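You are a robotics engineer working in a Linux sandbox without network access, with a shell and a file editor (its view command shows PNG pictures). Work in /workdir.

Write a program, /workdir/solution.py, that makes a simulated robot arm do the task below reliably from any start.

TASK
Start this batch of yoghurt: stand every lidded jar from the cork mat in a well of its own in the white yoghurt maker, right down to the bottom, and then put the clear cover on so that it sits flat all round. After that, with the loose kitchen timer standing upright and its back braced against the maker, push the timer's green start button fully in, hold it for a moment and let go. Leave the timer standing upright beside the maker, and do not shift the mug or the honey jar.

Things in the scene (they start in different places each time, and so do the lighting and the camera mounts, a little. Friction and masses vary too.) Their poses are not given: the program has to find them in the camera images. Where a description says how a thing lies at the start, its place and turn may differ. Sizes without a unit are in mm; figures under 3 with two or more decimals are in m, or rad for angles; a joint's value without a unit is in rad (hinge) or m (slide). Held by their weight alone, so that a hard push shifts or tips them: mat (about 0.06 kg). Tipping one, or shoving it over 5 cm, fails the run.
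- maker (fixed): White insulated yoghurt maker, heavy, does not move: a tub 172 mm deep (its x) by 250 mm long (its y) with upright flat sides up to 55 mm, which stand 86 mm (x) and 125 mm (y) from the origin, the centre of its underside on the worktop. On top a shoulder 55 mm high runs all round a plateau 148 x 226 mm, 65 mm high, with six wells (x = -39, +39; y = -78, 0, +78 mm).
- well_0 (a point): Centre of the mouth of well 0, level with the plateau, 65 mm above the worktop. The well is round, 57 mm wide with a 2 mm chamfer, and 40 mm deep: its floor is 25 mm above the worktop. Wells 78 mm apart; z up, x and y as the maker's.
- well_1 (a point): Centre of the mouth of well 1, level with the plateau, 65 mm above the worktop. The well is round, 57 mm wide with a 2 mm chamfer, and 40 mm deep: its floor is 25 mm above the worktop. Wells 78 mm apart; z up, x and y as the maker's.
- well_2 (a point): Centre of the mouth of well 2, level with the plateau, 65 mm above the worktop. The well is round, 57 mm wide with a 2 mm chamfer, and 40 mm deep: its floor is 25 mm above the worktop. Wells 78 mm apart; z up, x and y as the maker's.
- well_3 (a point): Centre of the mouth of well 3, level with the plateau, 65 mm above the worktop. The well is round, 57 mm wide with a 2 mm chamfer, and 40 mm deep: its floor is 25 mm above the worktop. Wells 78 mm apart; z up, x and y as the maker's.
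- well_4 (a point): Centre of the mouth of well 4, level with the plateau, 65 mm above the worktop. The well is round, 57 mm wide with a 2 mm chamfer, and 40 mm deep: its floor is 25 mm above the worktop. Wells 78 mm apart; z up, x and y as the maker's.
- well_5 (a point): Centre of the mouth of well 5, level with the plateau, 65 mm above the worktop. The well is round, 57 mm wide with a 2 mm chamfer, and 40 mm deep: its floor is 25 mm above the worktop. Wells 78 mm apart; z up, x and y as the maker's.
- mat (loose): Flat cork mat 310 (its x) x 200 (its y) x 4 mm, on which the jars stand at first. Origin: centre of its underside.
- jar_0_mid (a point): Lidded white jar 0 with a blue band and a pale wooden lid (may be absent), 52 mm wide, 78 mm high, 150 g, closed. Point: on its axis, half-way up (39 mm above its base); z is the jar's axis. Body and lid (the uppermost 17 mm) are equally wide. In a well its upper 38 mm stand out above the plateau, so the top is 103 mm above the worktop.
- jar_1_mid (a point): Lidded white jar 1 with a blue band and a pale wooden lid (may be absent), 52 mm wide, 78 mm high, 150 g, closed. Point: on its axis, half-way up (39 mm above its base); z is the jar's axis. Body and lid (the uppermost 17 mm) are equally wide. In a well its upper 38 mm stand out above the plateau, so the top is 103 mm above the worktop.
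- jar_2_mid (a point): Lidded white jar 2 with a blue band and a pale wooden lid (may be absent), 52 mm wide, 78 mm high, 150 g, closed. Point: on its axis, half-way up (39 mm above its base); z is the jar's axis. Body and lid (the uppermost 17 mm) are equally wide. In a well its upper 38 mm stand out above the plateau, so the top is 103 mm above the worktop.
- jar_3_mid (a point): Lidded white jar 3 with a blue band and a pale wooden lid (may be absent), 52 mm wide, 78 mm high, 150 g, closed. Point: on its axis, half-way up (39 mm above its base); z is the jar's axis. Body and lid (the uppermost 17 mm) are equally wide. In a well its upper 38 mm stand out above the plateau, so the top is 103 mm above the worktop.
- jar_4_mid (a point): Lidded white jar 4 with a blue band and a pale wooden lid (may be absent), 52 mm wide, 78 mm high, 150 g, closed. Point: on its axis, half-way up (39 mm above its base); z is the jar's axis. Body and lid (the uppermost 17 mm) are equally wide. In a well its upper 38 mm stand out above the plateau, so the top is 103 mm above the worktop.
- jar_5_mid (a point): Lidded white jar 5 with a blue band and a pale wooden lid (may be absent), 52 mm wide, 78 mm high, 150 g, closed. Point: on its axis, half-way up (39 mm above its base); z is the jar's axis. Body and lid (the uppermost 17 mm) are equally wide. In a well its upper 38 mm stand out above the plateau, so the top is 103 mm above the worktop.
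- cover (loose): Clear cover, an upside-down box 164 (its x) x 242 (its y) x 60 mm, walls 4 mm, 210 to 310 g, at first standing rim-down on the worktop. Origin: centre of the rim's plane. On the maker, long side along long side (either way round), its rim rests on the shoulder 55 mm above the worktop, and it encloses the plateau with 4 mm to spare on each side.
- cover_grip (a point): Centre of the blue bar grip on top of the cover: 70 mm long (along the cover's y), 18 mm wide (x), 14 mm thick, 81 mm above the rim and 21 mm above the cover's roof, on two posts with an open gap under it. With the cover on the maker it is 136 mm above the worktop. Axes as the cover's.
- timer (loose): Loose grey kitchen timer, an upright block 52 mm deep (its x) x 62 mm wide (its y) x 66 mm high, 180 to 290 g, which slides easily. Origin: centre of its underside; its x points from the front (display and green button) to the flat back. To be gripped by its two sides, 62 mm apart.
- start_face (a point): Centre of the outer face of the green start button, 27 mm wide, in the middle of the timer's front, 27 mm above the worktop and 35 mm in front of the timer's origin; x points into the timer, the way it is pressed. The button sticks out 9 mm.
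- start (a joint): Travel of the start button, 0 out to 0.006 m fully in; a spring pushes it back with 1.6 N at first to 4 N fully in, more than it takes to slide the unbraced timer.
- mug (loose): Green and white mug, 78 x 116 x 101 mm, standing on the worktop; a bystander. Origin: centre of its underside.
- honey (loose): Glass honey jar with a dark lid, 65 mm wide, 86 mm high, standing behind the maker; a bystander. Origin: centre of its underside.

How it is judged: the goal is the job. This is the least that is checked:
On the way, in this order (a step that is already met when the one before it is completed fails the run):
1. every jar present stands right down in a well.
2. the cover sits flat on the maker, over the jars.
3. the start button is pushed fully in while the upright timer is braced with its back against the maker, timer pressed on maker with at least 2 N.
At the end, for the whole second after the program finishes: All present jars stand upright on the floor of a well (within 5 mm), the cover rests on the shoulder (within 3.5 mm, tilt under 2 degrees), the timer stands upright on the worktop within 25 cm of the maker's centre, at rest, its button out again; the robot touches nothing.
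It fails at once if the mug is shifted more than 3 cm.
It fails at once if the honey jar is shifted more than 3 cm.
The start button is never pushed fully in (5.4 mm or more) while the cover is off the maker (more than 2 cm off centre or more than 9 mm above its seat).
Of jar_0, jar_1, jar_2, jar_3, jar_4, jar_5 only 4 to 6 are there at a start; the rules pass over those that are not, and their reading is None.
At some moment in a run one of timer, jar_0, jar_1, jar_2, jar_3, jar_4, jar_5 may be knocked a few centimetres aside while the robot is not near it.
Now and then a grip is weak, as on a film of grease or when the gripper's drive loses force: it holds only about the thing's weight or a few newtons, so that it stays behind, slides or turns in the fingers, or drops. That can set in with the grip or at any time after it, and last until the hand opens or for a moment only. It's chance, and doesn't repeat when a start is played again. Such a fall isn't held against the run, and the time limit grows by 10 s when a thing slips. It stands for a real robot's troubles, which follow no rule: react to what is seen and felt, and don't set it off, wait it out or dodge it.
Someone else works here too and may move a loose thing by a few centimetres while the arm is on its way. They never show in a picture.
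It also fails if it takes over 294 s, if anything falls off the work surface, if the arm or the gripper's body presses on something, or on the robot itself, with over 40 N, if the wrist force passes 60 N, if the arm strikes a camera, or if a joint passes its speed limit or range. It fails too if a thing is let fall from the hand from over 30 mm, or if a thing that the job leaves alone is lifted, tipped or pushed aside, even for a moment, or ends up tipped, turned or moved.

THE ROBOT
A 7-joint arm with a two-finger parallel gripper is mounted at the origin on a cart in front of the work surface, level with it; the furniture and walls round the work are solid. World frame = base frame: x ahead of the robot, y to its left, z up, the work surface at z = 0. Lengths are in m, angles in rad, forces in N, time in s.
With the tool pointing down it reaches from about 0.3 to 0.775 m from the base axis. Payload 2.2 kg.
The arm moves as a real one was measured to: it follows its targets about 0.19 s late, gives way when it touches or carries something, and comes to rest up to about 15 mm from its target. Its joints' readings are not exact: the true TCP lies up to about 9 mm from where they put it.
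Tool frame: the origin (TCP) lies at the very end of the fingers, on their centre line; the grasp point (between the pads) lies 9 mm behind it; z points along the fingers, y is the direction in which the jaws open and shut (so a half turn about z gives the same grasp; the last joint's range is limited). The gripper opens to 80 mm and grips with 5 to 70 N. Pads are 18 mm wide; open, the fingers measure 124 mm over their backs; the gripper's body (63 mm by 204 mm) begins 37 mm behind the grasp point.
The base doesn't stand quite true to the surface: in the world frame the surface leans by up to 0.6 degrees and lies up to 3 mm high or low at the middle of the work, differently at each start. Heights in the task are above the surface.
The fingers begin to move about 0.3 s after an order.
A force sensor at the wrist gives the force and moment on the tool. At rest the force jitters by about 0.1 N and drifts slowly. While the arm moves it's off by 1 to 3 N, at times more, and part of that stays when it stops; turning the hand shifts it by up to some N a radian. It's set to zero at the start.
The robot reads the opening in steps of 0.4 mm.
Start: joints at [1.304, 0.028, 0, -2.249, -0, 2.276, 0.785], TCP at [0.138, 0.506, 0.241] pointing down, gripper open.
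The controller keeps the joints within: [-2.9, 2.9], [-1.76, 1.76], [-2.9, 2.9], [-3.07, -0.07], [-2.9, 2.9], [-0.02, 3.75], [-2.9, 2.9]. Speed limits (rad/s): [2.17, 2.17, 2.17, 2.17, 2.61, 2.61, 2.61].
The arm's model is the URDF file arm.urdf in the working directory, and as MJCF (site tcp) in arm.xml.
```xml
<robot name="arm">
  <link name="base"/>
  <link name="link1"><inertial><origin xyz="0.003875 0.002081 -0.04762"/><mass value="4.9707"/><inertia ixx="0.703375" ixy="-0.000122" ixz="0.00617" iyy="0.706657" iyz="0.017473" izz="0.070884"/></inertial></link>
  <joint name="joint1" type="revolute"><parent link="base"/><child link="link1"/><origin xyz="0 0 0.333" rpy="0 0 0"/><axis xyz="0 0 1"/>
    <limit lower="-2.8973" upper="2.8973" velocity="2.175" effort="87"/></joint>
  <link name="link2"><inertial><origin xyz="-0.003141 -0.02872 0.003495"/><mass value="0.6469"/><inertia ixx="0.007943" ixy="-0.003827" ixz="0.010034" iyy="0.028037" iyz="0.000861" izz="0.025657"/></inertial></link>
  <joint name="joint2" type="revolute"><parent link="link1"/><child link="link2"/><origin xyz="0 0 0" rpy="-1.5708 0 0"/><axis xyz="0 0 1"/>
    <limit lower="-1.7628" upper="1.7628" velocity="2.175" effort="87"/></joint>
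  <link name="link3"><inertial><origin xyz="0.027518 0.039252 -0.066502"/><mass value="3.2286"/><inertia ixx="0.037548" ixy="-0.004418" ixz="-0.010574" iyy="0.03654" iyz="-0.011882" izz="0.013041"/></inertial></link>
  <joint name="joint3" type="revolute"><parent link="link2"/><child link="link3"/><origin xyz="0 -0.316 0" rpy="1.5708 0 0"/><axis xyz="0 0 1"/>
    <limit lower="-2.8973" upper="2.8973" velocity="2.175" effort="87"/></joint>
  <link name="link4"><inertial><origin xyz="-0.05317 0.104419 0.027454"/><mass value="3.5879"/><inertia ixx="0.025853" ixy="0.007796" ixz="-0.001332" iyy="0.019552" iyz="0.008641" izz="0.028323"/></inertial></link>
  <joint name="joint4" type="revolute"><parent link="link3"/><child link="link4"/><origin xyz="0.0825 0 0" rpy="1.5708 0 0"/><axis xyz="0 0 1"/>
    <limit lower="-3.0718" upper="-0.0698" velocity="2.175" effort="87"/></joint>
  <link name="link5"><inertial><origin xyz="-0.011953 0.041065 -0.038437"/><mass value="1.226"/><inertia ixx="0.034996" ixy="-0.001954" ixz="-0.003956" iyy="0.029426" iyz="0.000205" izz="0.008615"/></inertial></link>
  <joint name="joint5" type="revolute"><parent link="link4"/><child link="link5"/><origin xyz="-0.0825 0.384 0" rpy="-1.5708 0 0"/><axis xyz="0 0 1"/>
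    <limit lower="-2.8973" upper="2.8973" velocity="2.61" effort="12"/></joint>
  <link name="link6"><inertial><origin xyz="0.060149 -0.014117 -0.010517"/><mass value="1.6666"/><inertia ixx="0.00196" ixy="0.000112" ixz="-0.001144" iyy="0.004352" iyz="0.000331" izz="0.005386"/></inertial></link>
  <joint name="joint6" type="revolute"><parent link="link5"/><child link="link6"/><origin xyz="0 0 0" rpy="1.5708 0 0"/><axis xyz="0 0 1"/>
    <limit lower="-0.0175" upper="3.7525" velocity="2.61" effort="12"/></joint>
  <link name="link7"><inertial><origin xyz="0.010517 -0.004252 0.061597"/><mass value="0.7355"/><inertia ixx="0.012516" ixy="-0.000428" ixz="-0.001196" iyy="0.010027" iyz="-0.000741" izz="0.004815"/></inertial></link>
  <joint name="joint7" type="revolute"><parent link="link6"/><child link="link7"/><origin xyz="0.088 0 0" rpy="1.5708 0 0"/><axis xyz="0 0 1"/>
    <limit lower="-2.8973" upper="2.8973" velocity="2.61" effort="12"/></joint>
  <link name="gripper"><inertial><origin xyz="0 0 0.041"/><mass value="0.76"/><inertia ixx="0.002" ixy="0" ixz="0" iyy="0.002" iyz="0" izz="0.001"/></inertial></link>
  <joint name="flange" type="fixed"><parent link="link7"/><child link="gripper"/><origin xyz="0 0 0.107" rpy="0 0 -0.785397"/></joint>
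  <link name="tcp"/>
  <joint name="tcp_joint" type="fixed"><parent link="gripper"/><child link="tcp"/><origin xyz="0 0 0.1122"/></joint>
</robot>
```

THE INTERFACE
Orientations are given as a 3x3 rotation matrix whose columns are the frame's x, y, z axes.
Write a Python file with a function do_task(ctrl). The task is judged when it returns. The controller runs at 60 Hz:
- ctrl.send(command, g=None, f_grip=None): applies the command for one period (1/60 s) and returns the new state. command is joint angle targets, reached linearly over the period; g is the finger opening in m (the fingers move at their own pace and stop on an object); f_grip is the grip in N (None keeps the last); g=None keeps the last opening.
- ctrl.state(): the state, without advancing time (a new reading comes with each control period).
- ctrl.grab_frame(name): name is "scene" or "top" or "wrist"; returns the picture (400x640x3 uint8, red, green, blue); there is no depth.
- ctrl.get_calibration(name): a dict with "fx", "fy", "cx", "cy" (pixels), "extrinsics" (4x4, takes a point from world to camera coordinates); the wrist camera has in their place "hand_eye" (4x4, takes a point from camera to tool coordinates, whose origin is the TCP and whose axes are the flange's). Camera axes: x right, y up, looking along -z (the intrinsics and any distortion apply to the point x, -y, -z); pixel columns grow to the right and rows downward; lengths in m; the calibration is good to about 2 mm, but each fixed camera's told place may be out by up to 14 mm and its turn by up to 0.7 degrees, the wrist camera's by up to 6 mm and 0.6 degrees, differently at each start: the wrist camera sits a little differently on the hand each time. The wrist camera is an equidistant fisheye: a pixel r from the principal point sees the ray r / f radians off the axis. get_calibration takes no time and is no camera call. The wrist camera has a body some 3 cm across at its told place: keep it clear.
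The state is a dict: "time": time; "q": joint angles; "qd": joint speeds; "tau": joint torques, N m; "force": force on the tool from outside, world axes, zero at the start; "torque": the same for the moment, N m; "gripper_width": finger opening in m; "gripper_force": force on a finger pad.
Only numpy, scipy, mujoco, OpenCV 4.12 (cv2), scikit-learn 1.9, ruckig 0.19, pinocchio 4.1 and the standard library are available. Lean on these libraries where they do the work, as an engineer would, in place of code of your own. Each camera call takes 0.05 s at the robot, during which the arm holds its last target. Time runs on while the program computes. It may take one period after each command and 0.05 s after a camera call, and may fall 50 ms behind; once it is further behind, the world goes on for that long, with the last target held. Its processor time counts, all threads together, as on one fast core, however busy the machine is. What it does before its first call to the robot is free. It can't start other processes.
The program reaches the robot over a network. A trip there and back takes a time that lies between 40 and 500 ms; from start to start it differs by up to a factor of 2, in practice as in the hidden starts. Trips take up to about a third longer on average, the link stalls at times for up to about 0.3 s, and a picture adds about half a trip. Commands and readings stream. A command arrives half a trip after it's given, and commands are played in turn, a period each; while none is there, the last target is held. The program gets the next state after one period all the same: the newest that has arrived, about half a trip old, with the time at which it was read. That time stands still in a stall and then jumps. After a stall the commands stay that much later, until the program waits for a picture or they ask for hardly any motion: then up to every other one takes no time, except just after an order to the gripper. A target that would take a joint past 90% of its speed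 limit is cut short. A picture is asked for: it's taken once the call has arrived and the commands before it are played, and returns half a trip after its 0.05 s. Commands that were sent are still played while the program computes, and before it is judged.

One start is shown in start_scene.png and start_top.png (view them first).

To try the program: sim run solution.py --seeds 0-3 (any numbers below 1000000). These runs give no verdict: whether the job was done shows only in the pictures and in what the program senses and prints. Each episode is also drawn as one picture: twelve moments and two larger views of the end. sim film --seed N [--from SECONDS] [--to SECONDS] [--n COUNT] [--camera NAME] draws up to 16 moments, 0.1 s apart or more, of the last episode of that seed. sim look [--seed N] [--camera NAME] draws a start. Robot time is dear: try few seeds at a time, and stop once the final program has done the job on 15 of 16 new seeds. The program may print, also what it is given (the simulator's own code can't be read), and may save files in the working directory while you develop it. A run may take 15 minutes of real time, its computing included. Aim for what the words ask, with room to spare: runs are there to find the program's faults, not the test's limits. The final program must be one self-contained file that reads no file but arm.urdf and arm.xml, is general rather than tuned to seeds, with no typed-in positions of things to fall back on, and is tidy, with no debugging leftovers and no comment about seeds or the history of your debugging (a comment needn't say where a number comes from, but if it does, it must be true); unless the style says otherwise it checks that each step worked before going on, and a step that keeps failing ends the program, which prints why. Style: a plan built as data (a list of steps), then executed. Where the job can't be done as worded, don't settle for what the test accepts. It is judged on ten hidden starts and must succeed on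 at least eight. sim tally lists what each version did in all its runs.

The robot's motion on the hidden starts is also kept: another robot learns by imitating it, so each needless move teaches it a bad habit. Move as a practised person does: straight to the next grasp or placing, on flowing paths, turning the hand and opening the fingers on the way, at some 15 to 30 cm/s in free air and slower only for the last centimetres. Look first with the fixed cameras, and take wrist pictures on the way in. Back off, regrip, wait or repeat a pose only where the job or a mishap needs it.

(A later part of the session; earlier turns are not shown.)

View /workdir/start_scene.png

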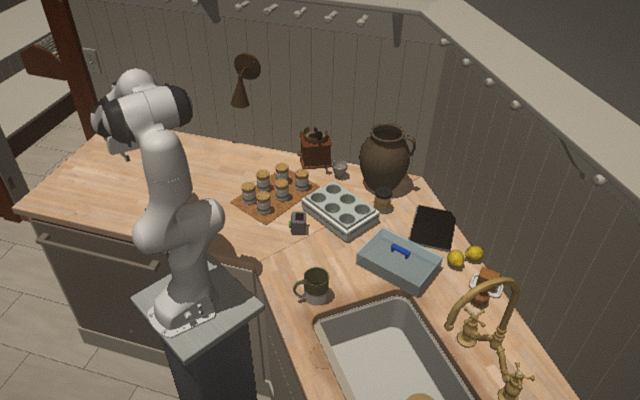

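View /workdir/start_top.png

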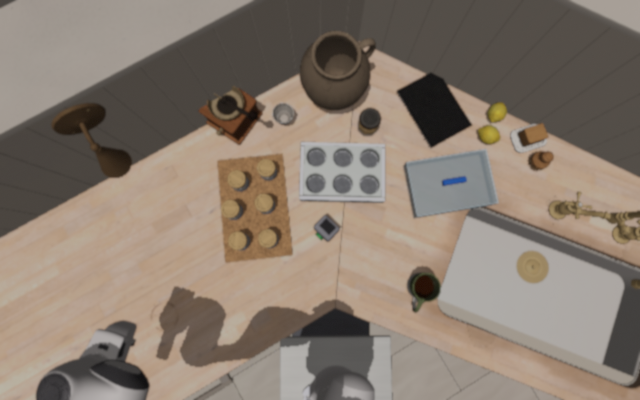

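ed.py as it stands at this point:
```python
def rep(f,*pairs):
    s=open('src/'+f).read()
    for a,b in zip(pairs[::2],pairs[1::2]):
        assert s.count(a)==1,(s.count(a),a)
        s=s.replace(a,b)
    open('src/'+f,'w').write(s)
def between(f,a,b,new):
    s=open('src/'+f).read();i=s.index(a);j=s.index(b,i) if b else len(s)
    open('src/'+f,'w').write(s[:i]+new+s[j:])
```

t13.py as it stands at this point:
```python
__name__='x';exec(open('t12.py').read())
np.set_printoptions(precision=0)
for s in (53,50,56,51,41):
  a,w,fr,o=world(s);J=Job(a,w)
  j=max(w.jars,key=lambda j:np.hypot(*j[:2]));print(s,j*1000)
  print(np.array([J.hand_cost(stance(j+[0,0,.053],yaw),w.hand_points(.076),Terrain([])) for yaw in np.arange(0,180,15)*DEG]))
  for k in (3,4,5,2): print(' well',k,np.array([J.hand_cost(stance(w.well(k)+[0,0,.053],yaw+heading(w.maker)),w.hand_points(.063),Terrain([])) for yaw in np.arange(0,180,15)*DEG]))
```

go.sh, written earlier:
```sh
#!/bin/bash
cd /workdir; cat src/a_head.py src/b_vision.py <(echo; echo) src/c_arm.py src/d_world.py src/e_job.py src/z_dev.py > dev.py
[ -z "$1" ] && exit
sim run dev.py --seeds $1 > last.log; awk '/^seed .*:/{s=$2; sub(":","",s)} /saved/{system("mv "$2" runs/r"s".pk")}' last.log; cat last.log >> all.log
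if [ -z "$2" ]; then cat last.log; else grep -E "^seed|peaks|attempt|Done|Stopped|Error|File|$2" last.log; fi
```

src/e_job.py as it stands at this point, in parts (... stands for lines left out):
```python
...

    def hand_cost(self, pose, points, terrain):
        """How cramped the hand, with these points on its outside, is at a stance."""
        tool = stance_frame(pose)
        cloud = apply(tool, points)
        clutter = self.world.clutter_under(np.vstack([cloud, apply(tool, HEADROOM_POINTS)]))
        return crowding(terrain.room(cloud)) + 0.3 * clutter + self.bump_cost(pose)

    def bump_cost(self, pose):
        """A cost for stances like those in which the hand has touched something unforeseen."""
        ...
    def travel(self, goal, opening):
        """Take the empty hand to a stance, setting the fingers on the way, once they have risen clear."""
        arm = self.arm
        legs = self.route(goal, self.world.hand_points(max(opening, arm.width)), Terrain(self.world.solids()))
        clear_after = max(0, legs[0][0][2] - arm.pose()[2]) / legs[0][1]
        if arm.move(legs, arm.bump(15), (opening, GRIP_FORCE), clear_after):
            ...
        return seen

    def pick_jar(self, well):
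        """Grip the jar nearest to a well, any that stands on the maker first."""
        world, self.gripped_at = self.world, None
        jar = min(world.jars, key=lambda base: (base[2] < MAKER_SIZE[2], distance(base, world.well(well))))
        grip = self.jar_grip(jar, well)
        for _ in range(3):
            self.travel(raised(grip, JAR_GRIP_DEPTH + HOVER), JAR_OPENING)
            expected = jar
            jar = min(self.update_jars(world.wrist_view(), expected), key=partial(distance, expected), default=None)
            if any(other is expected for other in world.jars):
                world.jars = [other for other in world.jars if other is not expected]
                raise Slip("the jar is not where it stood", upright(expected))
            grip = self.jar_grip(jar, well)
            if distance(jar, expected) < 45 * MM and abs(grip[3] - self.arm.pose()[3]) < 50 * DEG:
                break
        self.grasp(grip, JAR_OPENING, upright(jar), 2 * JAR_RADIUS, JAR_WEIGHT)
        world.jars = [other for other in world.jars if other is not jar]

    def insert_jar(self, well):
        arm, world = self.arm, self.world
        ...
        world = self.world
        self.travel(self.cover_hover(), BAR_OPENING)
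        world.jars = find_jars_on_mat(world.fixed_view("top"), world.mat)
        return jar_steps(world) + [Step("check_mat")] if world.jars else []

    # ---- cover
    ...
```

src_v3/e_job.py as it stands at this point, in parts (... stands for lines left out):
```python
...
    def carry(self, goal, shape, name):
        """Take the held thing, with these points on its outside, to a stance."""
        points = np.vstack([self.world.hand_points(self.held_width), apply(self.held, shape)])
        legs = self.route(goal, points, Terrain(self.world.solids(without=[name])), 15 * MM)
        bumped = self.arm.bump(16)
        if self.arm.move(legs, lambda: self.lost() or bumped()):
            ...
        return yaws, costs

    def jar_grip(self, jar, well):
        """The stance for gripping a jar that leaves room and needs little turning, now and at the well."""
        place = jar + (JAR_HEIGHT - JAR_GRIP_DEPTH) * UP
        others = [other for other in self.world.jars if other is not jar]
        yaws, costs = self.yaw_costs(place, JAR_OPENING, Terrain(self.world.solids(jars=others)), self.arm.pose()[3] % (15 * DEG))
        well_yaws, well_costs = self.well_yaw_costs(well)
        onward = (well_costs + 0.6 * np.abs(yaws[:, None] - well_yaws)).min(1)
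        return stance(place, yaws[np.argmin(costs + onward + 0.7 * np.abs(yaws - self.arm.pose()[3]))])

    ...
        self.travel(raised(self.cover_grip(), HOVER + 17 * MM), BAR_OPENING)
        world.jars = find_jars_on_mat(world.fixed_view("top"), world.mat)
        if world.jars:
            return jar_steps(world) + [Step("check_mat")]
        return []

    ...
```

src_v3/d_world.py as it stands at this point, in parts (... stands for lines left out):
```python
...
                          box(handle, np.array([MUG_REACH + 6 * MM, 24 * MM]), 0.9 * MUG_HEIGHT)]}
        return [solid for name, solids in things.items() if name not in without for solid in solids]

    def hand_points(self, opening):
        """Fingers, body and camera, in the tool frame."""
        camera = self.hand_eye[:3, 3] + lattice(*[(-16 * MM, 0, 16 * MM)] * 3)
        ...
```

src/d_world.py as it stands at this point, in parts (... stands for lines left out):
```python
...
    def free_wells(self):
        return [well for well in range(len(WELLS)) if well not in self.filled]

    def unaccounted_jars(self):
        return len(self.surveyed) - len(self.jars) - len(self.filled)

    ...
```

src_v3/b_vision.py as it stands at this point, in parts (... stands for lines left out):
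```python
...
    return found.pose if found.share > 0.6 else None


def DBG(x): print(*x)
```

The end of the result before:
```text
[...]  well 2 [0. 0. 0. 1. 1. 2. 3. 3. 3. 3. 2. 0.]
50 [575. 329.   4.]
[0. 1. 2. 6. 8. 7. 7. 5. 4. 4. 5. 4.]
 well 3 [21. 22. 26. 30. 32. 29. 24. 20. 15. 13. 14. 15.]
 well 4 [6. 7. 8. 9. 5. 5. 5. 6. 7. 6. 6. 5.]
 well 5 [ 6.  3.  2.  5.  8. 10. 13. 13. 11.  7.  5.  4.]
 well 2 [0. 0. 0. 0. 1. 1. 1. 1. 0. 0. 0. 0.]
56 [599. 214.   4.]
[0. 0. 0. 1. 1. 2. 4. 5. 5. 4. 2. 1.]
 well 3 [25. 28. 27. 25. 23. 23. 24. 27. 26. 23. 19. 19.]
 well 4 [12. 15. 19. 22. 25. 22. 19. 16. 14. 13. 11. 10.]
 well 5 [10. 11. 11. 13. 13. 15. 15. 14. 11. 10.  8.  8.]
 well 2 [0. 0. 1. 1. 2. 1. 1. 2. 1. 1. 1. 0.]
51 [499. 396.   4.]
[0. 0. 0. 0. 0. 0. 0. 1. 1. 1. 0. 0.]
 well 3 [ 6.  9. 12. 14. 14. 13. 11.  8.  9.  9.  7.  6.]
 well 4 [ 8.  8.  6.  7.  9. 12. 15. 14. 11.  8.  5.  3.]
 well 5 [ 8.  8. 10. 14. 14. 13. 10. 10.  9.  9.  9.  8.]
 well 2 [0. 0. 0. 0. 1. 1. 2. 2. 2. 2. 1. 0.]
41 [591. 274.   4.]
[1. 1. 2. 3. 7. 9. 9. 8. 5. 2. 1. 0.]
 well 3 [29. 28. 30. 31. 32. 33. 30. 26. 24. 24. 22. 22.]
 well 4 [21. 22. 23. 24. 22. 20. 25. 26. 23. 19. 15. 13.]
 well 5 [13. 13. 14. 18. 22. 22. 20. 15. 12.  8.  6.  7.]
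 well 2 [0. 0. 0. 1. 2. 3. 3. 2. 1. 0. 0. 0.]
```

```bash
cd /workdir && python - <<'E'
from ed import *
rep('e_job.py','''        tool = stance_frame(pose)
        cloud = apply(tool, points)
        clutter = self.world.clutter_under(np.vstack([cloud, apply(tool, HEADROOM_POINTS)]))
        return crowding(terrain.room(cloud)) + 0.3 * clutter + self.bump_cost(pose)
''','''        cloud = apply(stance_frame(pose), points)
        return crowding(terrain.room(cloud)) + 0.3 * self.world.clutter_under(cloud) + self.bump_cost(pose)
''','''        well_yaws, well_costs = self.well_yaw_costs(well)
''','''        overhead = np.array([self.world.clutter_under(apply(stance_frame(stance(place, yaw)), HEADROOM_POINTS)) for yaw in yaws])
        costs += np.minimum(0.4 * (overhead - overhead.min()), 4)
        well_yaws, well_costs = self.well_yaw_costs(well)
''')
E
./go.sh; cat > t13.py <<'E'
__name__='x';exec(open('t12.py').read())
np.set_printoptions(precision=0)
for s in (53,50,56,41):
  a,w,fr,o=world(s);J=Job(a,w)
  for k in (3,4,5,2): print(s,' well',k,np.array([J.hand_cost(stance(w.well(k)+[0,0,.053],yaw+heading(w.maker)),w.hand_points(.063),Terrain([])) for yaw in np.arange(0,180,15)*DEG]))
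E
python t13.py
```

View /workdir/pics/film_75_55.png

```text
53  well 3 [11. 12. 13. 11. 12. 14. 13. 11.  8.  5.  3.  3.]
53  well 4 [4. 7. 9. 9. 7. 7. 7. 7. 7. 5. 3. 2.]
53  well 5 [ 6.  6.  9. 11. 12. 11.  9.  8. 10. 10.  9.  6.]
53  well 2 [0. 0. 0. 0. 0. 0. 0. 0. 0. 0. 0. 0.]
50  well 3 [16. 16. 19. 21. 21. 18. 13. 10.  8.  6.  9. 10.]
50  well 4 [1. 2. 3. 4. 0. 0. 1. 2. 3. 2. 2. 0.]
50  well 5 [5. 2. 0. 2. 4. 5. 6. 6. 4. 1. 1. 1.]
50  well 2 [0. 0. 0. 0. 0. 0. 0. 0. 0. 0. 0. 0.]
56  well 3 [14. 16. 16. 15. 13. 15. 17. 21. 20. 15.  9.  8.]
56  well 4 [ 7.  8. 12. 16. 19. 15. 11.  7.  6.  5.  4.  4.]
56  well 5 [5. 5. 5. 7. 6. 8. 8. 7. 6. 5. 4. 3.]
56  well 2 [0. 0. 0. 0. 0. 0. 0. 1. 0. 0. 0. 0.]
41  well 3 [15. 15. 18. 21. 24. 25. 22. 18. 14. 11.  8.  8.]
41  well 4 [13. 14. 14. 15. 14. 11. 14. 15. 13.  9.  6.  5.]
41  well 5 [ 7.  6.  7.  9. 12. 12. 11.  7.  5.  3.  2.  2.]
41  well 2 [0. 0. 0. 0. 0. 0. 0. 0. 0. 0. 0. 0.]
```

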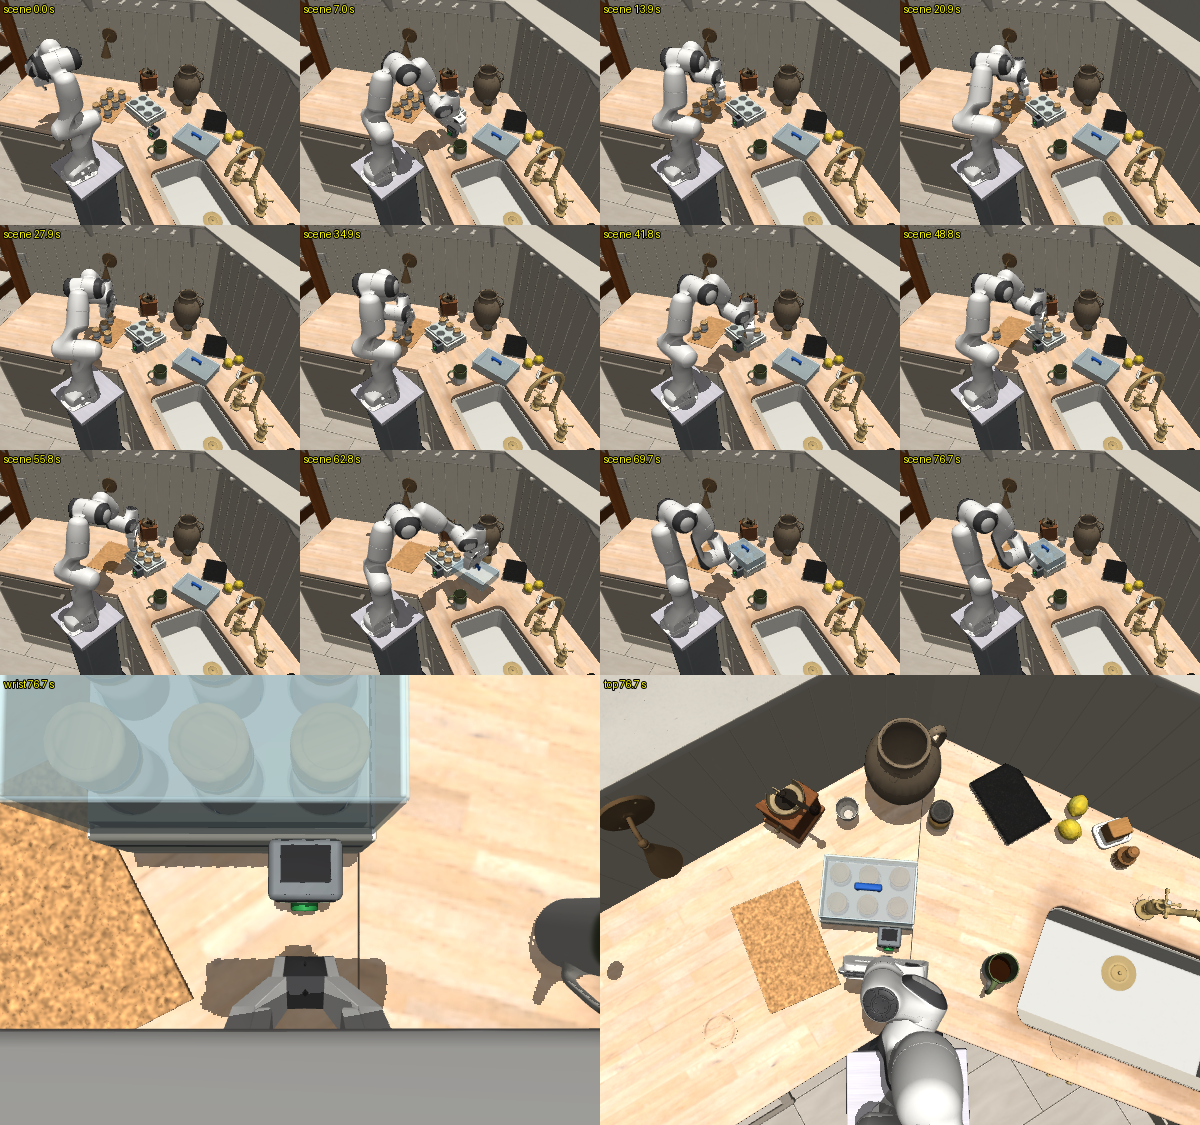

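```bash
cd /workdir && python - <<'E'
from ed import *
rep('d_world.py','''    def hand_points(self''','''    def travel_terrain(self, carried=None):
        """The things to be passed over, with an allowance for the timer having been knocked since it was seen."""
        timer_range = apply(self.timer, circle(0.1, 0, around(12))), TIMER_SIZE[2]
        return Terrain(self.solids(without=[carried]) + ([] if carried == "timer" else [timer_range]))

    def hand_points(self''')
rep('e_job.py','self.world.hand_points(max(opening, arm.width)), Terrain(self.world.solids()))','self.world.hand_points(max(opening, arm.width)), self.world.travel_terrain())',
'Terrain(self.world.solids(without=[name])), 15 * MM)','self.world.travel_terrain(name), 15 * MM)',
'''        return jar_steps(world) + [Step("check_mat")] if world.jars else []''','''        return jar_steps(world)''',
'''that leaves room and needs little turning, now and at the well."""''','''that leaves room and needs little turning, now and at the well; or None."""''',
'''        overhead =''','''        if costs.min() >= BLOCKED:
            return None
        overhead =''',
'''        """Grip the jar nearest to a well, any that stands on the maker first."""''','''        """Grip the jar nearest to a well that the fingers fit round, any that stands on the maker first."""''',
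'''        jar = min(world.jars, key=lambda base: (base[2] < MAKER_SIZE[2], distance(base, world.well(well))))
        grip = self.jar_grip(jar, well)
        for _ in range(3):
''','''        for jar in sorted(world.jars, key=lambda base: (base[2] < MAKER_SIZE[2], distance(base, world.well(well)))):
            grip = self.jar_grip(jar, well)
            if grip is not None:
                break
        for _ in range(3):
            if grip is None:
                break
''',
'''            if distance(jar, expected) < 45 * MM and abs(grip[3] - self.arm.pose()[3]) < 50 * DEG:
                break
        self.grasp(grip, JAR_OPENING, upright(jar), 2 * JAR_RADIUS, JAR_WEIGHT)
        world.jars = [other for other in world.jars if other is not jar]
''','''            if grip is not None and distance(jar, expected) < 45 * MM and abs(grip[3] - self.arm.pose()[3]) < 50 * DEG:
                self.grasp(grip, JAR_OPENING, upright(jar), 2 * JAR_RADIUS, JAR_WEIGHT)
                world.forget(jar)
                return
        raise Setback("there is no room for the fingers at the jar")
''',
'''                world.jars = [other for other in world.jars if other is not expected]
''','''                world.forget(expected)
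''')
rep('d_world.py','''    def unaccounted_jars''','''    def forget(self, jar):
        self.jars = [other for other in self.jars if other is not jar]

    def unaccounted_jars''')
E
cat > build.py <<'E'
import re
parts=[open(f'src/{n}.py').read() for n in 'a_head b_vision c_arm d_world e_job'.split()]
s='\n\n\n'.join(p.strip('\n') for p in parts)+'\n'
s=s.replace('def DBG(x): print(*x)\n','')
s=re.sub(r'^ *DBG\(.*\n','',s,flags=re.M)
s=re.sub(r'\n{4,}','\n\n\n',s)
open('solution.py','w').write(s)
E
python build.py; wc -l solution.py; awk 'length>120{print FILENAME":"FNR": "length}' src/[a-e]*.py; python -m pyflakes solution.py 2>&1 | head; sed -n '/^# -* the steps/,$p' solution.py
```

```text
1732 solution.py
src/b_vision.py:206: 122
src/b_vision.py:277: 123
src/b_vision.py:359: 128
src/b_vision.py:397: 134
src/b_vision.py:398: 126
src/b_vision.py:468: 150
src/b_vision.py:485: 161
src/c_arm.py:93: 125
src/d_world.py:16: 122
src/d_world.py:17: 122
src/d_world.py:31: 123
src/e_job.py:133: 121
src/e_job.py:239: 121
src/e_job.py:249: 130
src/e_job.py:252: 129
src/e_job.py:297: 128
src/e_job.py:337: 127
src/e_job.py:348: 129
src/e_job.py:402: 129
src/e_job.py:568: 129
src/e_job.py:670: 121
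solution.py:1246:9: local variable 'borne' is assigned to but never used
# ---------------------------------------------------------------- the steps

JAR_GRIP_DEPTH, JAR_OPENING, WELL_OPENING, BAR_OPENING = 25 * MM, 76 * MM, 63 * MM, 50 * MM
GRIP_FORCE = 40
HOVER = 40 * MM  # of the fingertips above a thing while it is looked at
TRAVEL_MARGIN = 20 * MM
LEAN = 20 * DEG  # keeps the hand's body and camera off the cover
FINGERTIP = 8 * MM  # from the TCP to the leaning fingertips' leading edge
PRESS_FORCE = 9
OVERLOOK = 0.1  # of the fingertips above the button while the timer is looked at
SEARCH_HEIGHT = 0.22
MOST_SLANT = 17 * DEG  # of a jar to the fingers, for it to be put in a well
MOST_RIGHTING = 68 * DEG  # and for it to be stood up
JAR_PLAY = np.array([2 * MM, MM, 2 * MM, 0.3 * DEG, 0.7 * DEG, 0.1 * DEG])  # how far a held jar is usually out
# Ways to grip the timer, in its own frame: by its sides, with the camera over its back or its front; and, only
# to lift it out of a corner where those do not fit, across its top, well above the button.
SIDE_GRIPS = [stance((x * MM, 0, z * MM), side, lean * np.cos(side)) for side in (0, np.pi)
              for x, z, lean in ((-6, 42, 0), (-10, 48, 0), (8, 48, 0), (0, 38, LEAN), (-3, 42, 0.7 * LEAN))]
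TOP_GRIPS = [stance((0, y * MM, 49 * MM), side * np.pi / 2) for side in (-1, 1) for y in (0, -12, 12)]
TimerMove = namedtuple("TimerMove", "grip room target braces")


def braces_with_room(move, room):
    return move is not None and move.braces and move.room >= room


def stance_on(thing, local, near_yaw):
    """A stance given in an upright thing's frame, in the world; of its equal yaws, the nearest to near_yaw."""
    return stance(apply(thing, local[:3]), near_yaw + wrap(heading(thing) + local[3] - near_yaw), local[4])


def stance_holding(held, place, yaw):
    """The stance that puts the held thing (its pose in the tool frame) upright at a place."""
    pose = stance(np.zeros(3), yaw, np.arctan2(held[0, 2], -held[2, 2]))
    pose[:3] = place - apply(stance_frame(pose), held[:3, 3])
    return pose


def stance_across(jar, height, slant, side):
    """The stance for gripping a leaning jar at a height along it, the fingers at a slant to it; side is 0 or pi."""
    middle = apply(jar, height * UP)
    yaw = np.arctan2(middle[1], middle[0]) + np.pi / 4
    yaw += wrap(np.arctan2(jar[1, 2], jar[0, 2]) + side - yaw)
    pose = stance(middle, yaw, (slant - leaning(jar)) * np.cos(side))
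    pose[:3] += PAD_SETBACK * stance_frame(pose)[:3, 2]
    return pose


def yaw_choices(place, base=0.0, step=15 * DEG):
    """The yaws, base plus whole steps, that the last joint allows at a place."""
    yaws = base + span(2 * np.pi, step)
    return yaws[np.abs(yaws - np.arctan2(place[1], place[0]) - np.pi / 4) < 2.72]


class Slip(Setback):
    """The thing in the hand was lost, or put back because the grip was weak."""

    def __init__(self, reason, pose):
        super().__init__(reason)
        self.pose = pose  # where it was last held


class Job:
    """The actions that a plan's steps name. Each may be called again after a Setback."""

    def __init__(self, arm, world):
        self.arm, self.world = arm, world
        self.held = None  # pose in the tool frame of the thing in the hand
        self.held_width = 0.0
        self.gripped_at = None  # the stance in which it was gripped
        self.bumps = []
        self.covered = False
        self.move = None  # the move that the held timer is on

    def report(self, message):
        print(f"{self.arm.state['time']:.1f} s: {message}")

    # ---- getting about and gripping

    def hand_cost(self, pose, points, terrain):
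        """How cramped the hand, with these points on its outside, is at a stance."""
        cloud = apply(stance_frame(pose), points)
        return crowding(terrain.room(cloud)) + 0.3 * self.world.clutter_under(cloud) + self.bump_cost(pose)

    def bump_cost(self, pose):
        """A cost for stances like those in which the hand has touched something unforeseen."""
        return sum(6 * np.cos(pose[3] - bump[3]) ** 4 for bump in self.bumps if distance(pose[:3], bump[:3]) < 50 * MM)

    def best(self, options, terrain):
        """Of options (cost, choice, stances), the cheapest choice whose stances the arm can reach; or None."""
        for cost, choice, poses in sorted(options, key=lambda option: option[0]):
            if cost < BLOCKED and self.arm.can_reach(poses, partial(self.world.wrist_fits, terrain)):
                return choice
        return None

    def route(self, goal, points, terrain, lift=0.0):
        """Legs to a stance: straight or bowed towards the robot, no higher than the things on the way ask for."""
        start = self.arm.pose()
        if distance(start[:3], goal[:3]) < 25 * MM and abs(start[3] - goal[3]) < 0.3 and start[2] > goal[2] - 10 * MM:
            return [(goal, FREE_SPEED / 2)]
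        share = np.linspace(0, 1, 17)[:, None]
        inward = -np.r_[(start + goal)[:2] / np.linalg.norm((start + goal)[:2]), np.zeros(4)]
        ends = [apply(stance_frame(pose), points) for pose in (start, goal)]
        tolerated = max(map(self.world.clutter_under, ends)) + 3
        routes = []
        for bow in (0, 0.04, 0.08):
            poses = start + share * (goal - start) + bow * (1 - np.abs(2 * share - 1)) * inward
            clouds = [apply(stance_frame(pose), points) for pose in poses]
            heights = poses[:, 2] + np.maximum(0, [terrain.overrun(cloud, TRAVEL_MARGIN) for cloud in clouds])
            heights[0] = max(heights[0], start[2] + lift)
            clutter = max(0, max(map(self.world.clutter_under, clouds)) - tolerated)
            routes.append((heights.max() + 0.5 * bow + 0.02 * clutter, poses, heights))
            if not clutter and heights.max() < heights[[0, -1]].max() + 30 * MM:
                break
        _, poses, heights = min(routes, key=lambda route: route[0])
        corners = upper_hull(heights)
        poses[:, 2] = np.interp(np.arange(len(poses)), corners, heights[corners])
        stops = sorted({*corners, len(poses) // 2})
        return [(poses[index], FREE_SPEED if index else 0.18) for index in stops] + [(goal, 0.15)]

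    def travel(self, goal, opening):
        """Take the empty hand to a stance, setting the fingers on the way, once they have risen clear."""
        arm = self.arm
        legs = self.route(goal, self.world.hand_points(max(opening, arm.width)), self.world.travel_terrain())
        clear_after = max(0, legs[0][0][2] - arm.pose()[2]) / legs[0][1]
        if arm.move(legs, arm.bump(15), (opening, GRIP_FORCE), clear_after):
            self.back_off()
            raise Setback("the hand ran into something")
        if opening > arm.width + 20 * MM and not arm.hold(1.5, lambda: arm.width > opening - 20 * MM):
            raise Setback("the fingers do not open")

    def carry(self, goal, shape, name):
        """Take the held thing, with these points on its outside, to a stance; a grip weak from the start is given up."""
        arm = self.arm
        points = np.vstack([self.world.hand_points(self.held_width), apply(self.held, shape)])
        legs = self.route(goal, points, self.world.travel_terrain(name), 15 * MM)
        bumped = arm.bump(16)

        def weak_at_once():
            return arm.state["gripper_force"] < GRIP_FORCE / 2 \
                and np.linalg.norm(arm.tool()[:3, 3] - self.gripped_at[:3]) < 10 * MM

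        if arm.move(legs, lambda: self.lost() or bumped() or weak_at_once()):
            if weak_at_once():
                self.put_back(bumped)
            self.check_grip()
            self.back_off()
            raise Setback(f"the {name} ran into something")

    def put_back(self, bumped):
        self.arm.move([(self.gripped_at, 0.1)], lambda: self.lost() or bumped(), blend=0.2)
        pose = stance_frame(self.gripped_at) @ self.held
        self.release(self.held_width + 18 * MM)
        raise Slip("the grip is weak", pose)

    def back_off(self):
        """After an unexpected touch: give way, and go up."""
        back = self.arm.pose(self.arm.state["q"])
        self.bumps.append(back.copy())
        back[:3] += 10 * MM * self.arm.force / np.linalg.norm(self.arm.force)
        self.arm.move([(back, 0.1), (raised(back, HOVER), 0.12)])

    def lost(self):
        return self.arm.width < self.held_width - 6 * MM

    def check_grip(self):
        if self.lost():
            pose = self.held_pose()
            self.held, self.arm.load = None, 0.0
            raise Slip("it slipped from the fingers", pose)

    def grasp(self, pose, opening, thing, width, weight):
        """Come down on a thing from above it and close the fingers, open this far, on it."""
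        arm = self.arm
        above = np.r_[pose[:2], (pose[2] + 2 * arm.pose()[2]) / 3, pose[3:]]
        if arm.move([(above, 0.12), (pose, 0.1)], arm.bump(8), (0.0, GRIP_FORCE), -0.35, blend=0.3):
            arm.hold(0.1, fingers=(opening, None))
            self.back_off()
            raise Setback("the fingers came down on something")
        widths = deque(maxlen=5)

        def closed():
            widths.extend([arm.width] * arm.fresh)
            return len(widths) == 5 and np.ptp(widths) < 0.9 * MM and arm.state["gripper_force"] > 2

        arm.hold(1.8, closed)
        if abs(arm.width - width) > 4 * MM:
            found = arm.width
            arm.hold(0.6, fingers=(opening, None))
            raise Setback(f"the fingers closed to {found / MM:.0f} mm, not {width / MM:.0f} mm")
        held = np.linalg.inv(arm.tool()) @ thing
        axis = held[:3, np.abs(held[1, :3]).argmax()]
        if width != 2 * JAR_RADIUS:  # the pads square a box up
            held = swung(held, -PAD_SETBACK * UP, np.cross(axis, [0, np.sign(axis[1]), 0]))
        held[1, 3] = 0
        self.held, self.held_width, self.gripped_at, arm.load = held, width, pose, weight

    def release(self, opening):
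        self.held, self.arm.load = None, 0.0
        self.arm.ease_off((opening, None))
        if not self.arm.hold(1.8, lambda: self.arm.width > self.held_width + 4 * MM):
            raise Setback("the fingers do not open")

    def held_pose(self):
        return self.arm.tool() @ self.held

    def see_held(self, outline, doubt):
        """Measure how the thing sits in the fingers; returns the picture."""
        view = self.world.wrist_view()
        self.check_grip()
        held = self.world.measure_held(view, outline, self.held, doubt)
        self.held = self.held if held is None else held
        return view

    def lower_onto(self, pose, limit, speed):
        """Lower the held thing until it is borne up, as it should be at this stance; the height above that."""
        start = self.arm.pose()
        over = np.r_[pose[:2], start[2] - 4 * MM, pose[3:]]
        legs = [(over, 0.05), (raised(pose, 5 * MM), speed), (raised(pose, -14 * MM), 0.025)]
        borne = self.arm.touch(legs, -UP, limit, self.lost)
        self.check_grip()
        return self.arm.tool()[2, 3] - pose[2]

    def lift_a_little(self):
        self.arm.move([(raised(self.arm.pose(self.arm.state["q"]), TRAVEL_MARGIN), 0.1)])

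    # ---- jars

    def yaw_costs(self, place, opening, terrain, base=0.0):
        """The yaws open to the upright hand at a place, and how cramped it is at each."""
        yaws, points = yaw_choices(place, base), self.world.hand_points(opening)
        return yaws, np.array([self.hand_cost(stance(place, yaw), points, terrain) for yaw in yaws])

    def well_yaw_costs(self, well):
        world = self.world
        place = world.well(well) + (JAR_HEIGHT - JAR_GRIP_DEPTH) * UP
        yaws, costs = self.yaw_costs(place, WELL_OPENING, Terrain(world.solids(without=["maker"])), heading(world.maker))
        if not world.maker_measured:
            to_middle = world.maker[:3, 3] - place
            costs += 1.5 * np.maximum(0, np.abs(wrap(yaws - np.arctan2(to_middle[1], to_middle[0]))) - 60 * DEG)
        return yaws, costs

    def jar_grip(self, jar, well):
        """The stance for gripping a jar that leaves room and needs little turning, now and at the well; or None."""
        place = jar + (JAR_HEIGHT - JAR_GRIP_DEPTH) * UP
        others = [other for other in self.world.jars if other is not jar]
        yaws, costs = self.yaw_costs(place, JAR_OPENING, Terrain(self.world.solids(jars=others)), self.arm.pose()[3] % (15 * DEG))
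        if costs.min() >= BLOCKED:
            return None
        overhead = np.array([self.world.clutter_under(apply(stance_frame(stance(place, yaw)), HEADROOM_POINTS)) for yaw in yaws])
        costs += np.minimum(0.4 * (overhead - overhead.min()), 4)
        well_yaws, well_costs = self.well_yaw_costs(well)
        onward = (well_costs + 0.6 * np.abs(yaws[:, None] - well_yaws)).min(1)
        return stance(place, yaws[np.argmin(costs + onward + 0.7 * np.abs(yaws - self.arm.pose()[3]))])

    def update_jars(self, view, centre):
        """Put the jars seen round a place in the stead of the nearest known ones; returns those seen."""
        world = self.world
        seen = [pose[:3, 3] for pose in measure_jars(view, centre, 0.11)]
        seen = [jar for jar in seen if not within(world.maker, MAKER_SIZE, jar) or jar[2] > MAKER_SIZE[2]]
        if seen:
            gaps = np.array([distance(seen, jar) for jar in world.jars])
            rows, columns = linear_sum_assignment(np.minimum(gaps, 0.08) ** 2)
            replaced = {row for row, column in zip(rows, columns) if gaps[row, column] < 0.08}
            world.jars = [jar for row, jar in enumerate(world.jars) if row not in replaced] + seen
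        return seen

    def pick_jar(self, well):
        """Grip the jar nearest to a well that the fingers fit round, any that stands on the maker first."""
        world, self.gripped_at = self.world, None
        for jar in sorted(world.jars, key=lambda base: (base[2] < MAKER_SIZE[2], distance(base, world.well(well)))):
            grip = self.jar_grip(jar, well)
            if grip is not None:
                break
        for _ in range(3):
            if grip is None:
                break
            self.travel(raised(grip, JAR_GRIP_DEPTH + HOVER), JAR_OPENING)
            expected = jar
            jar = min(self.update_jars(world.wrist_view(), expected), key=partial(distance, expected), default=None)
            if any(other is expected for other in world.jars):
                world.forget(expected)
                raise Slip("the jar is not where it stood", upright(expected))
< truncated lines 307-432 >
...s:
            raise Slip("the jar is laid in the open", jar)
        world.jars.append(jar[:3, 3])

    def check_mat(self):
        """From above the cover, where the arm hides nothing, see that no jar is left; else steps to load it."""
        world = self.world
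        self.travel(self.cover_hover(), BAR_OPENING)
        world.jars = find_jars_on_mat(world.fixed_view("top"), world.mat)
        return jar_steps(world)

    # ---- cover

    def cover_yaw_on(self, yaw):
        """The hand's yaw with the cover on the maker that is nearest to this one."""
        yaws = yaw_choices(self.world.maker[:3, 3], heading(self.world.maker) + np.pi / 2, np.pi)
        return yaws[np.abs(yaws - yaw).argmin()]

    def cover_grip(self):
        cover, now = self.world.cover, self.arm.pose()[3]
        place = apply(cover, (BAR_HEIGHT - 10 * MM) * UP)
        return stance(place, min(yaw_choices(place, heading(cover) + np.pi / 2, np.pi),
                                 key=lambda yaw: abs(yaw - now) + 2 * abs(self.cover_yaw_on(yaw) - yaw)))

    def cover_hover(self):
        return raised(self.cover_grip(), HOVER + 17 * MM)

    def see_cover(self):
        view, known = self.world.wrist_view(), self.world.cover
        guess = find_bar(view, known[:3, 3], 0.14)
        cover = measure_cover(view, guess)
        if cover is None:  # the next look is from higher up, and from over whatever showed of the bar
            self.world.cover = upright((known if guess is None else guess)[:3, 3] + 20 * MM * UP, heading(known))
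            raise Setback("the cover is not seen")
        self.world.cover = cover

    def cover_is_on(self):
        error = twist_between(self.world.seat(), self.world.cover)
        return np.abs(error[:2]).max() < 8 * MM and error[2] < 3 * MM \
            and leaning(np.linalg.inv(self.world.maker) @ self.world.cover) < 1.3 * DEG

    def place_cover(self):
        arm, world = self.arm, self.world
        yaw, seat = self.cover_yaw_on(arm.pose()[3]), world.seat()[:3, 3]
        clear = WELL_FLOOR + JAR_HEIGHT + TRAVEL_MARGIN - MAKER_SIZE[2]
        self.carry(raised(stance_holding(self.held, seat, yaw), clear), footprint(COVER_SIZE, 20 * MM), "cover")
        self.see_held(cover_outline, spread(1.5, 1.5, 0.7, 0.5))
        yaw -= wrap(heading(stance_frame(stance(seat, yaw)) @ self.held) - heading(world.maker), np.pi)
        if self.lower_onto(stance_holding(self.held, seat, yaw), lambda: 7, 0.07) > 12 * MM:
            self.lift_a_little()
            raise Setback("the cover caught on the maker")
        world.cover = world.seat()
        self.release(BAR_OPENING)

    def put_cover_on(self):
        arm, world = self.arm, self.world
        if self.held is None:
            for _ in range(3):
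                hover = self.cover_hover()
                if np.abs(hover - arm.pose()).max() > 2 * MM or abs(arm.width - BAR_OPENING) > 5 * MM:
                    self.travel(hover, BAR_OPENING)
                self.see_cover()
                if distance(world.cover[:3, 3], hover[:3]) < 45 * MM:
                    break
            self.covered = self.cover_is_on()
            if self.covered:
                return
            self.grasp(self.cover_grip(), BAR_OPENING, world.cover, BAR_SIZE[0], COVER_WEIGHT)
        try:
            self.place_cover()
        except Slip as slip:
            place = slip.pose[:3, 3]
            over_maker = within(world.maker, MAKER_SIZE + COVER_SIZE, place)
            world.cover = upright((*place[:2], min(place[2], PLATEAU * over_maker)), heading(slip.pose))
            raise
        arm.move([(raised(arm.pose(), HOVER + 5 * MM), 0.15)])
        self.see_cover()
        self.covered = self.cover_is_on()
        if not self.covered:
            raise Setback("the cover does not sit flat")

    # ---- timer

    def before_maker(self, along, gap=0.0):
        """The timer's pose with its back to the maker's near side."""
        return self.world.maker @ upright((-(MAKER_SIZE[0] + TIMER_SIZE[0]) / 2 - gap, along, 0))

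    def timer_misfit(self):
        """The timer's gap to the maker's near side, its place along it, and its turn from square."""
        local = np.linalg.inv(self.before_maker(0)) @ self.world.timer
        return -local[0, 3], local[1, 3], heading(local)

    def press_stance(self, timer, side, near_yaw, short_by=0.0):
        """The closed fingertips at the button's face; side is the hand's yaw to the timer, none or a half turn."""
        local = stance(BUTTON - [FINGERTIP + short_by, 0, 3 * MM], side, LEAN * np.cos(side))
        return stance_on(timer, local, near_yaw)

    def timer_move(self, solids):
        """The roomiest way, with least turning, to brace the timer or, failing that, to bring it into the open."""
        arm, world, terrain = self.arm, self.world, Terrain(solids)
        hand, now, here = world.hand_points(FULLY_OPEN), arm.pose()[3], self.timer_misfit()[1]

        def room_at(pose):
            return terrain.room(apply(stance_frame(pose), hand))

        options = []
        for grips, braces, gap in ((SIDE_GRIPS, True, 0), (TOP_GRIPS, False, 85 * MM)):
            for grip, along in product(grips, span(60 * MM, 30 * MM)):
                target = self.before_maker(along, gap)
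                end = stance_on(target, grip, np.pi / 4)
                start = stance_on(world.timer, grip, end[3])
                after = [end, self.press_stance(target, grip[3], end[3], 15 * MM)] if braces else [end]
                on_mat = within(world.mat, MAT_SIZE, apply(target, footprint(TIMER_SIZE, 20 * MM)), 15 * MM).any()
                room, room_after = room_at(start), min(map(room_at, after))
                cost = 2 * crowding(room) + crowding(room_after + 5 * MM) + 10 * on_mat + 8 * (not braces) \
                    + 5 * abs(along - here) + 0.5 * (abs(start[3] - now) + abs(end[3] - start[3])) \
                    + 0.3 * abs(grip[4]) + 20 * abs(grip[2] - 40 * MM) + self.bump_cost(start)
                options.append((cost, TimerMove(start, room, target, braces), [raised(start, HOVER), start, end]))
        return self.best(options, terrain)

    def see_timer(self, view):
        timer = measure_timer(view, self.world.timer)
        if timer is None:
            raise Setback("the timer is not seen")
        self.world.timer = timer

    def see_round_timer(self, view):
        """The timer, and the cover if it is still on the worktop and in the picture: either may have been moved."""
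        self.see_timer(view)
        if not self.covered and view.read(view.clear, apply(self.world.cover, [[BAR_HEIGHT * UP]])).all():
            cover = measure_cover(view, find_bar(view, self.world.cover[:3, 3], 0.1))
            self.world.cover = self.world.cover if cover is None else cover

    def look_at_maker(self):
        """On the way to the timer, measure it and the maker from above."""
        world = self.world
        yaw = self.timer_move(world.solids(without=["timer"])).grip[3]
        middle = (world.maker[:3, 3] + world.timer[:3, 3]) / 2
        self.travel(stance(apply(upright(middle, yaw), (-25 * MM, 0, 0.2)), yaw), FULLY_OPEN)
        view = world.wrist_view()
        world.measure_maker(view)
        if not world.maker_measured:
            raise Setback("the wells are not seen")
        self.see_round_timer(view)

    def pick_timer(self):
        """Grip the timer; False if it is better left until the cover is out of the way."""
        arm, world, hover = self.arm, self.world, None
        for _ in range(4):
            move = self.timer_move(world.solids(without=["timer"]))
            if not self.covered and not braces_with_room(move, 5 * MM):
                return False
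            if move is None:
                self.travel(stance(world.timer[:3, 3] + SEARCH_HEIGHT * UP, arm.pose()[3]), FULLY_OPEN)
            elif hover is None or distance(move.grip[:3], hover[:3]) > 35 * MM or np.abs(move.grip - hover)[3:].max() > 20 * DEG:
                hover = raised(move.grip, TIMER_SIZE[2] + HOVER - move.grip[2])
                self.travel(hover, FULLY_OPEN)
            else:
                self.grasp(move.grip, FULLY_OPEN, world.timer, TIMER_SIZE[1 if move.braces else 0], TIMER_WEIGHT)
                self.move = move
                return True
            self.see_round_timer(world.wrist_view())
        raise Setback("there is no room for the hand at the timer")

    def place_timer(self):
        """Bring the held timer to its place, back first up to the maker if it is to be braced, and set it down."""
        arm, world = self.arm, self.world
        target, braces = self.move.target, self.move.braces
        yaw = arm.pose()[3] + wrap(heading(target) - heading(self.held_pose()))

        def holding(gap, height):
            return stance_holding(self.held, apply(target, (-gap, 0, height)), yaw)

        self.carry(holding(25 * MM * braces, 12 * MM), footprint(TIMER_SIZE, 10 * MM), "timer")
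        self.see_held(timer_outline, spread(2, 2, 1, 0.5))
        if braces:
            legs = [(holding(6 * MM, 3 * MM), 0.06), (holding(-10 * MM, 3 * MM), 0.025)]
            arm.touch(legs, target[:3, 0], lambda: 3, self.lost)
        borne = arm.touch([(raised(arm.pose(arm.state["q"]), -25 * MM), 0.025)], -UP, lambda: 4, self.lost)
        self.check_grip()
        if not borne and self.held_pose()[2, 3] > target[2, 3]:
            raise Setback("the timer did not touch the worktop")
        world.timer = self.held_pose()
        world.timer[2, 3] = target[2, 3]
        self.release(FULLY_OPEN)

    def brace_timer(self):
        if self.held is None and not self.pick_timer():
            return []
        try:
            self.place_timer()
        except Slip as slip:
            self.world.timer = upright(slip.pose[:3, 3] * [1, 1, 0], heading(slip.pose))
            raise
        return [] if self.move.braces else [Step("brace_timer")]

    def before_button(self, short_by, height=0.0):
        """The pressing stance, short of the button on a line square to the maker; the hand keeps its side."""
        world, yaw = self.world, self.arm.pose()[3]
        side = np.pi * (np.cos(yaw - heading(world.maker)) < -0.5)
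        square = world.maker.copy()
        square[:2, 3] = (apply(world.timer, BUTTON) - world.maker[:3, :3] @ BUTTON)[:2]
        return raised(self.press_stance(square, side, yaw if side else np.pi / 4, short_by), height)

    def over_button(self):
        """A stance from which the closed fingers hide little of the timer, whichever side the camera is on."""
        pose = self.before_button(20 * MM, OVERLOOK)
        return pose if pose[4] > 0 else self.before_button(-30 * MM, OVERLOOK)

    def press_start(self):
        arm, world = self.arm, self.world
        in_fingers = distance(arm.pose()[:3], world.timer[:3, 3]) < 20 * MM and arm.pose()[2] < TIMER_SIZE[2]
        if not in_fingers:  # a timer that was left alone may have been moved
            self.travel(self.over_button(), 0.0)
            self.see_timer(world.wrist_view())
        gap, along, turn = self.timer_misfit()
        if gap > 45 * MM or abs(turn) > 25 * DEG or abs(along) > (MAKER_SIZE[1] - TIMER_SIZE[1]) / 2:
            return [Step("brace_timer"), Step("press_start")]
        legs = [(self.before_button(17 * MM, 15 * MM), 0.1)] if in_fingers \
            else [(self.before_button(20 * MM, 0.7 * OVERLOOK), 0.15), (self.before_button(17 * MM, 5 * MM), 0.15)]
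        if arm.move(legs, arm.bump(10), (0.0, GRIP_FORCE), 0.3):
            self.back_off()
            raise Setback("the hand ran into something")
        if arm.width > 20 * MM and not arm.hold(1.5, lambda: arm.width < 20 * MM):
            raise Setback("the fingers do not close")
        unloaded, inward = arm.force, world.maker[:3, 0]
        legs = [(self.before_button(9 * MM), 0.06), (self.before_button(-gap - 35 * MM), 0.025)]
        arm.touch(legs, inward, lambda: PRESS_FORCE)
        arm.hold(0.8)
        world.timer = self.before_maker(along)
        force = (unloaded - arm.force) @ inward
        travel = (arm.tool()[:3, 3] - self.before_button(0)[:3]) @ inward
        arm.move([(self.before_button(17 * MM), 0.08), (self.before_button(20 * MM, 0.7 * OVERLOOK), 0.2),
                  (self.over_button(), 0.2)])
        if force < PRESS_FORCE - 3 or abs(travel - BUTTON_TRAVEL) > 4 * MM:
            raise Setback(f"the button went in {travel / MM:.0f} mm under {force:.0f} N")
        return []

    def check_timer(self):
        """See that the timer stands upright against the maker; if it is off it, it was not braced."""
        self.see_timer(self.world.wrist_view())
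        gap, _, turn = self.timer_misfit()
        return [Step("press_start"), Step("check_timer")] if gap > 6 * MM or abs(turn) > 6 * DEG else []


# ---------------------------------------------------------------- the plan

Step = namedtuple("Step", "action arguments", defaults=[()])
ATTEMPTS, MOST_STEPS = 5, 40


def jar_steps(world):
    """A well for each loose jar: the nearest wells, filled from the far ones, so that no jar is carried over another."""
    free = sorted(world.free_wells(), key=lambda well: (WELLS[well, 0], distance(world.well(well), world.mat[:3, 3])))
    return [Step("load_jar", (well,)) for well in reversed(free[:len(world.jars)])]


def build_plan(job):
    """The steps of the job. The timer is moved first if the cover would leave the hand no room to grip it."""
    world = job.world
    late = job.timer_move(world.solids(without=["timer", "jars"], cover=world.seat()))
    early = job.timer_move(world.solids(without=["timer"]))
    loading = [*jar_steps(world), Step("check_mat"), Step("put_cover_on")]
    starting = [Step("press_start"), Step("check_timer")]
    if braces_with_room(early, 5 * MM) and not braces_with_room(late, 10 * MM):
        return [Step("look_at_maker"), Step("brace_timer"), *loading, *starting]
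    return [*loading, Step("brace_timer"), *starting]


def execute(job, plan):
    """Carry out the steps in turn; a step may return further steps, which are done next."""
    pending = deque(plan)
    for _ in range(MOST_STEPS):
        step = pending.popleft()
        for attempt in range(1, ATTEMPTS + 1):
            try:
                pending.extendleft(reversed(getattr(job, step.action)(*step.arguments) or []))
                break
            except Setback as setback:
                job.report(f"{step.action}, attempt {attempt}: {setback}")
        else:
            raise Setback(f"{step.action} keeps failing")
        if not pending:
            return
    raise Setback("steps keep having to be done again")


MODEL = mujoco.MjModel.from_xml_path("arm.xml")


def do_task(ctrl):
    arm = Arm(ctrl, MODEL)
    try:
        job = Job(arm, World(arm))
        execute(job, build_plan(job))
        print(f"Done after {arm.state['time']:.0f} s.")
    except Setback as setback:
        print(f"Stopped: {setback}.")
```

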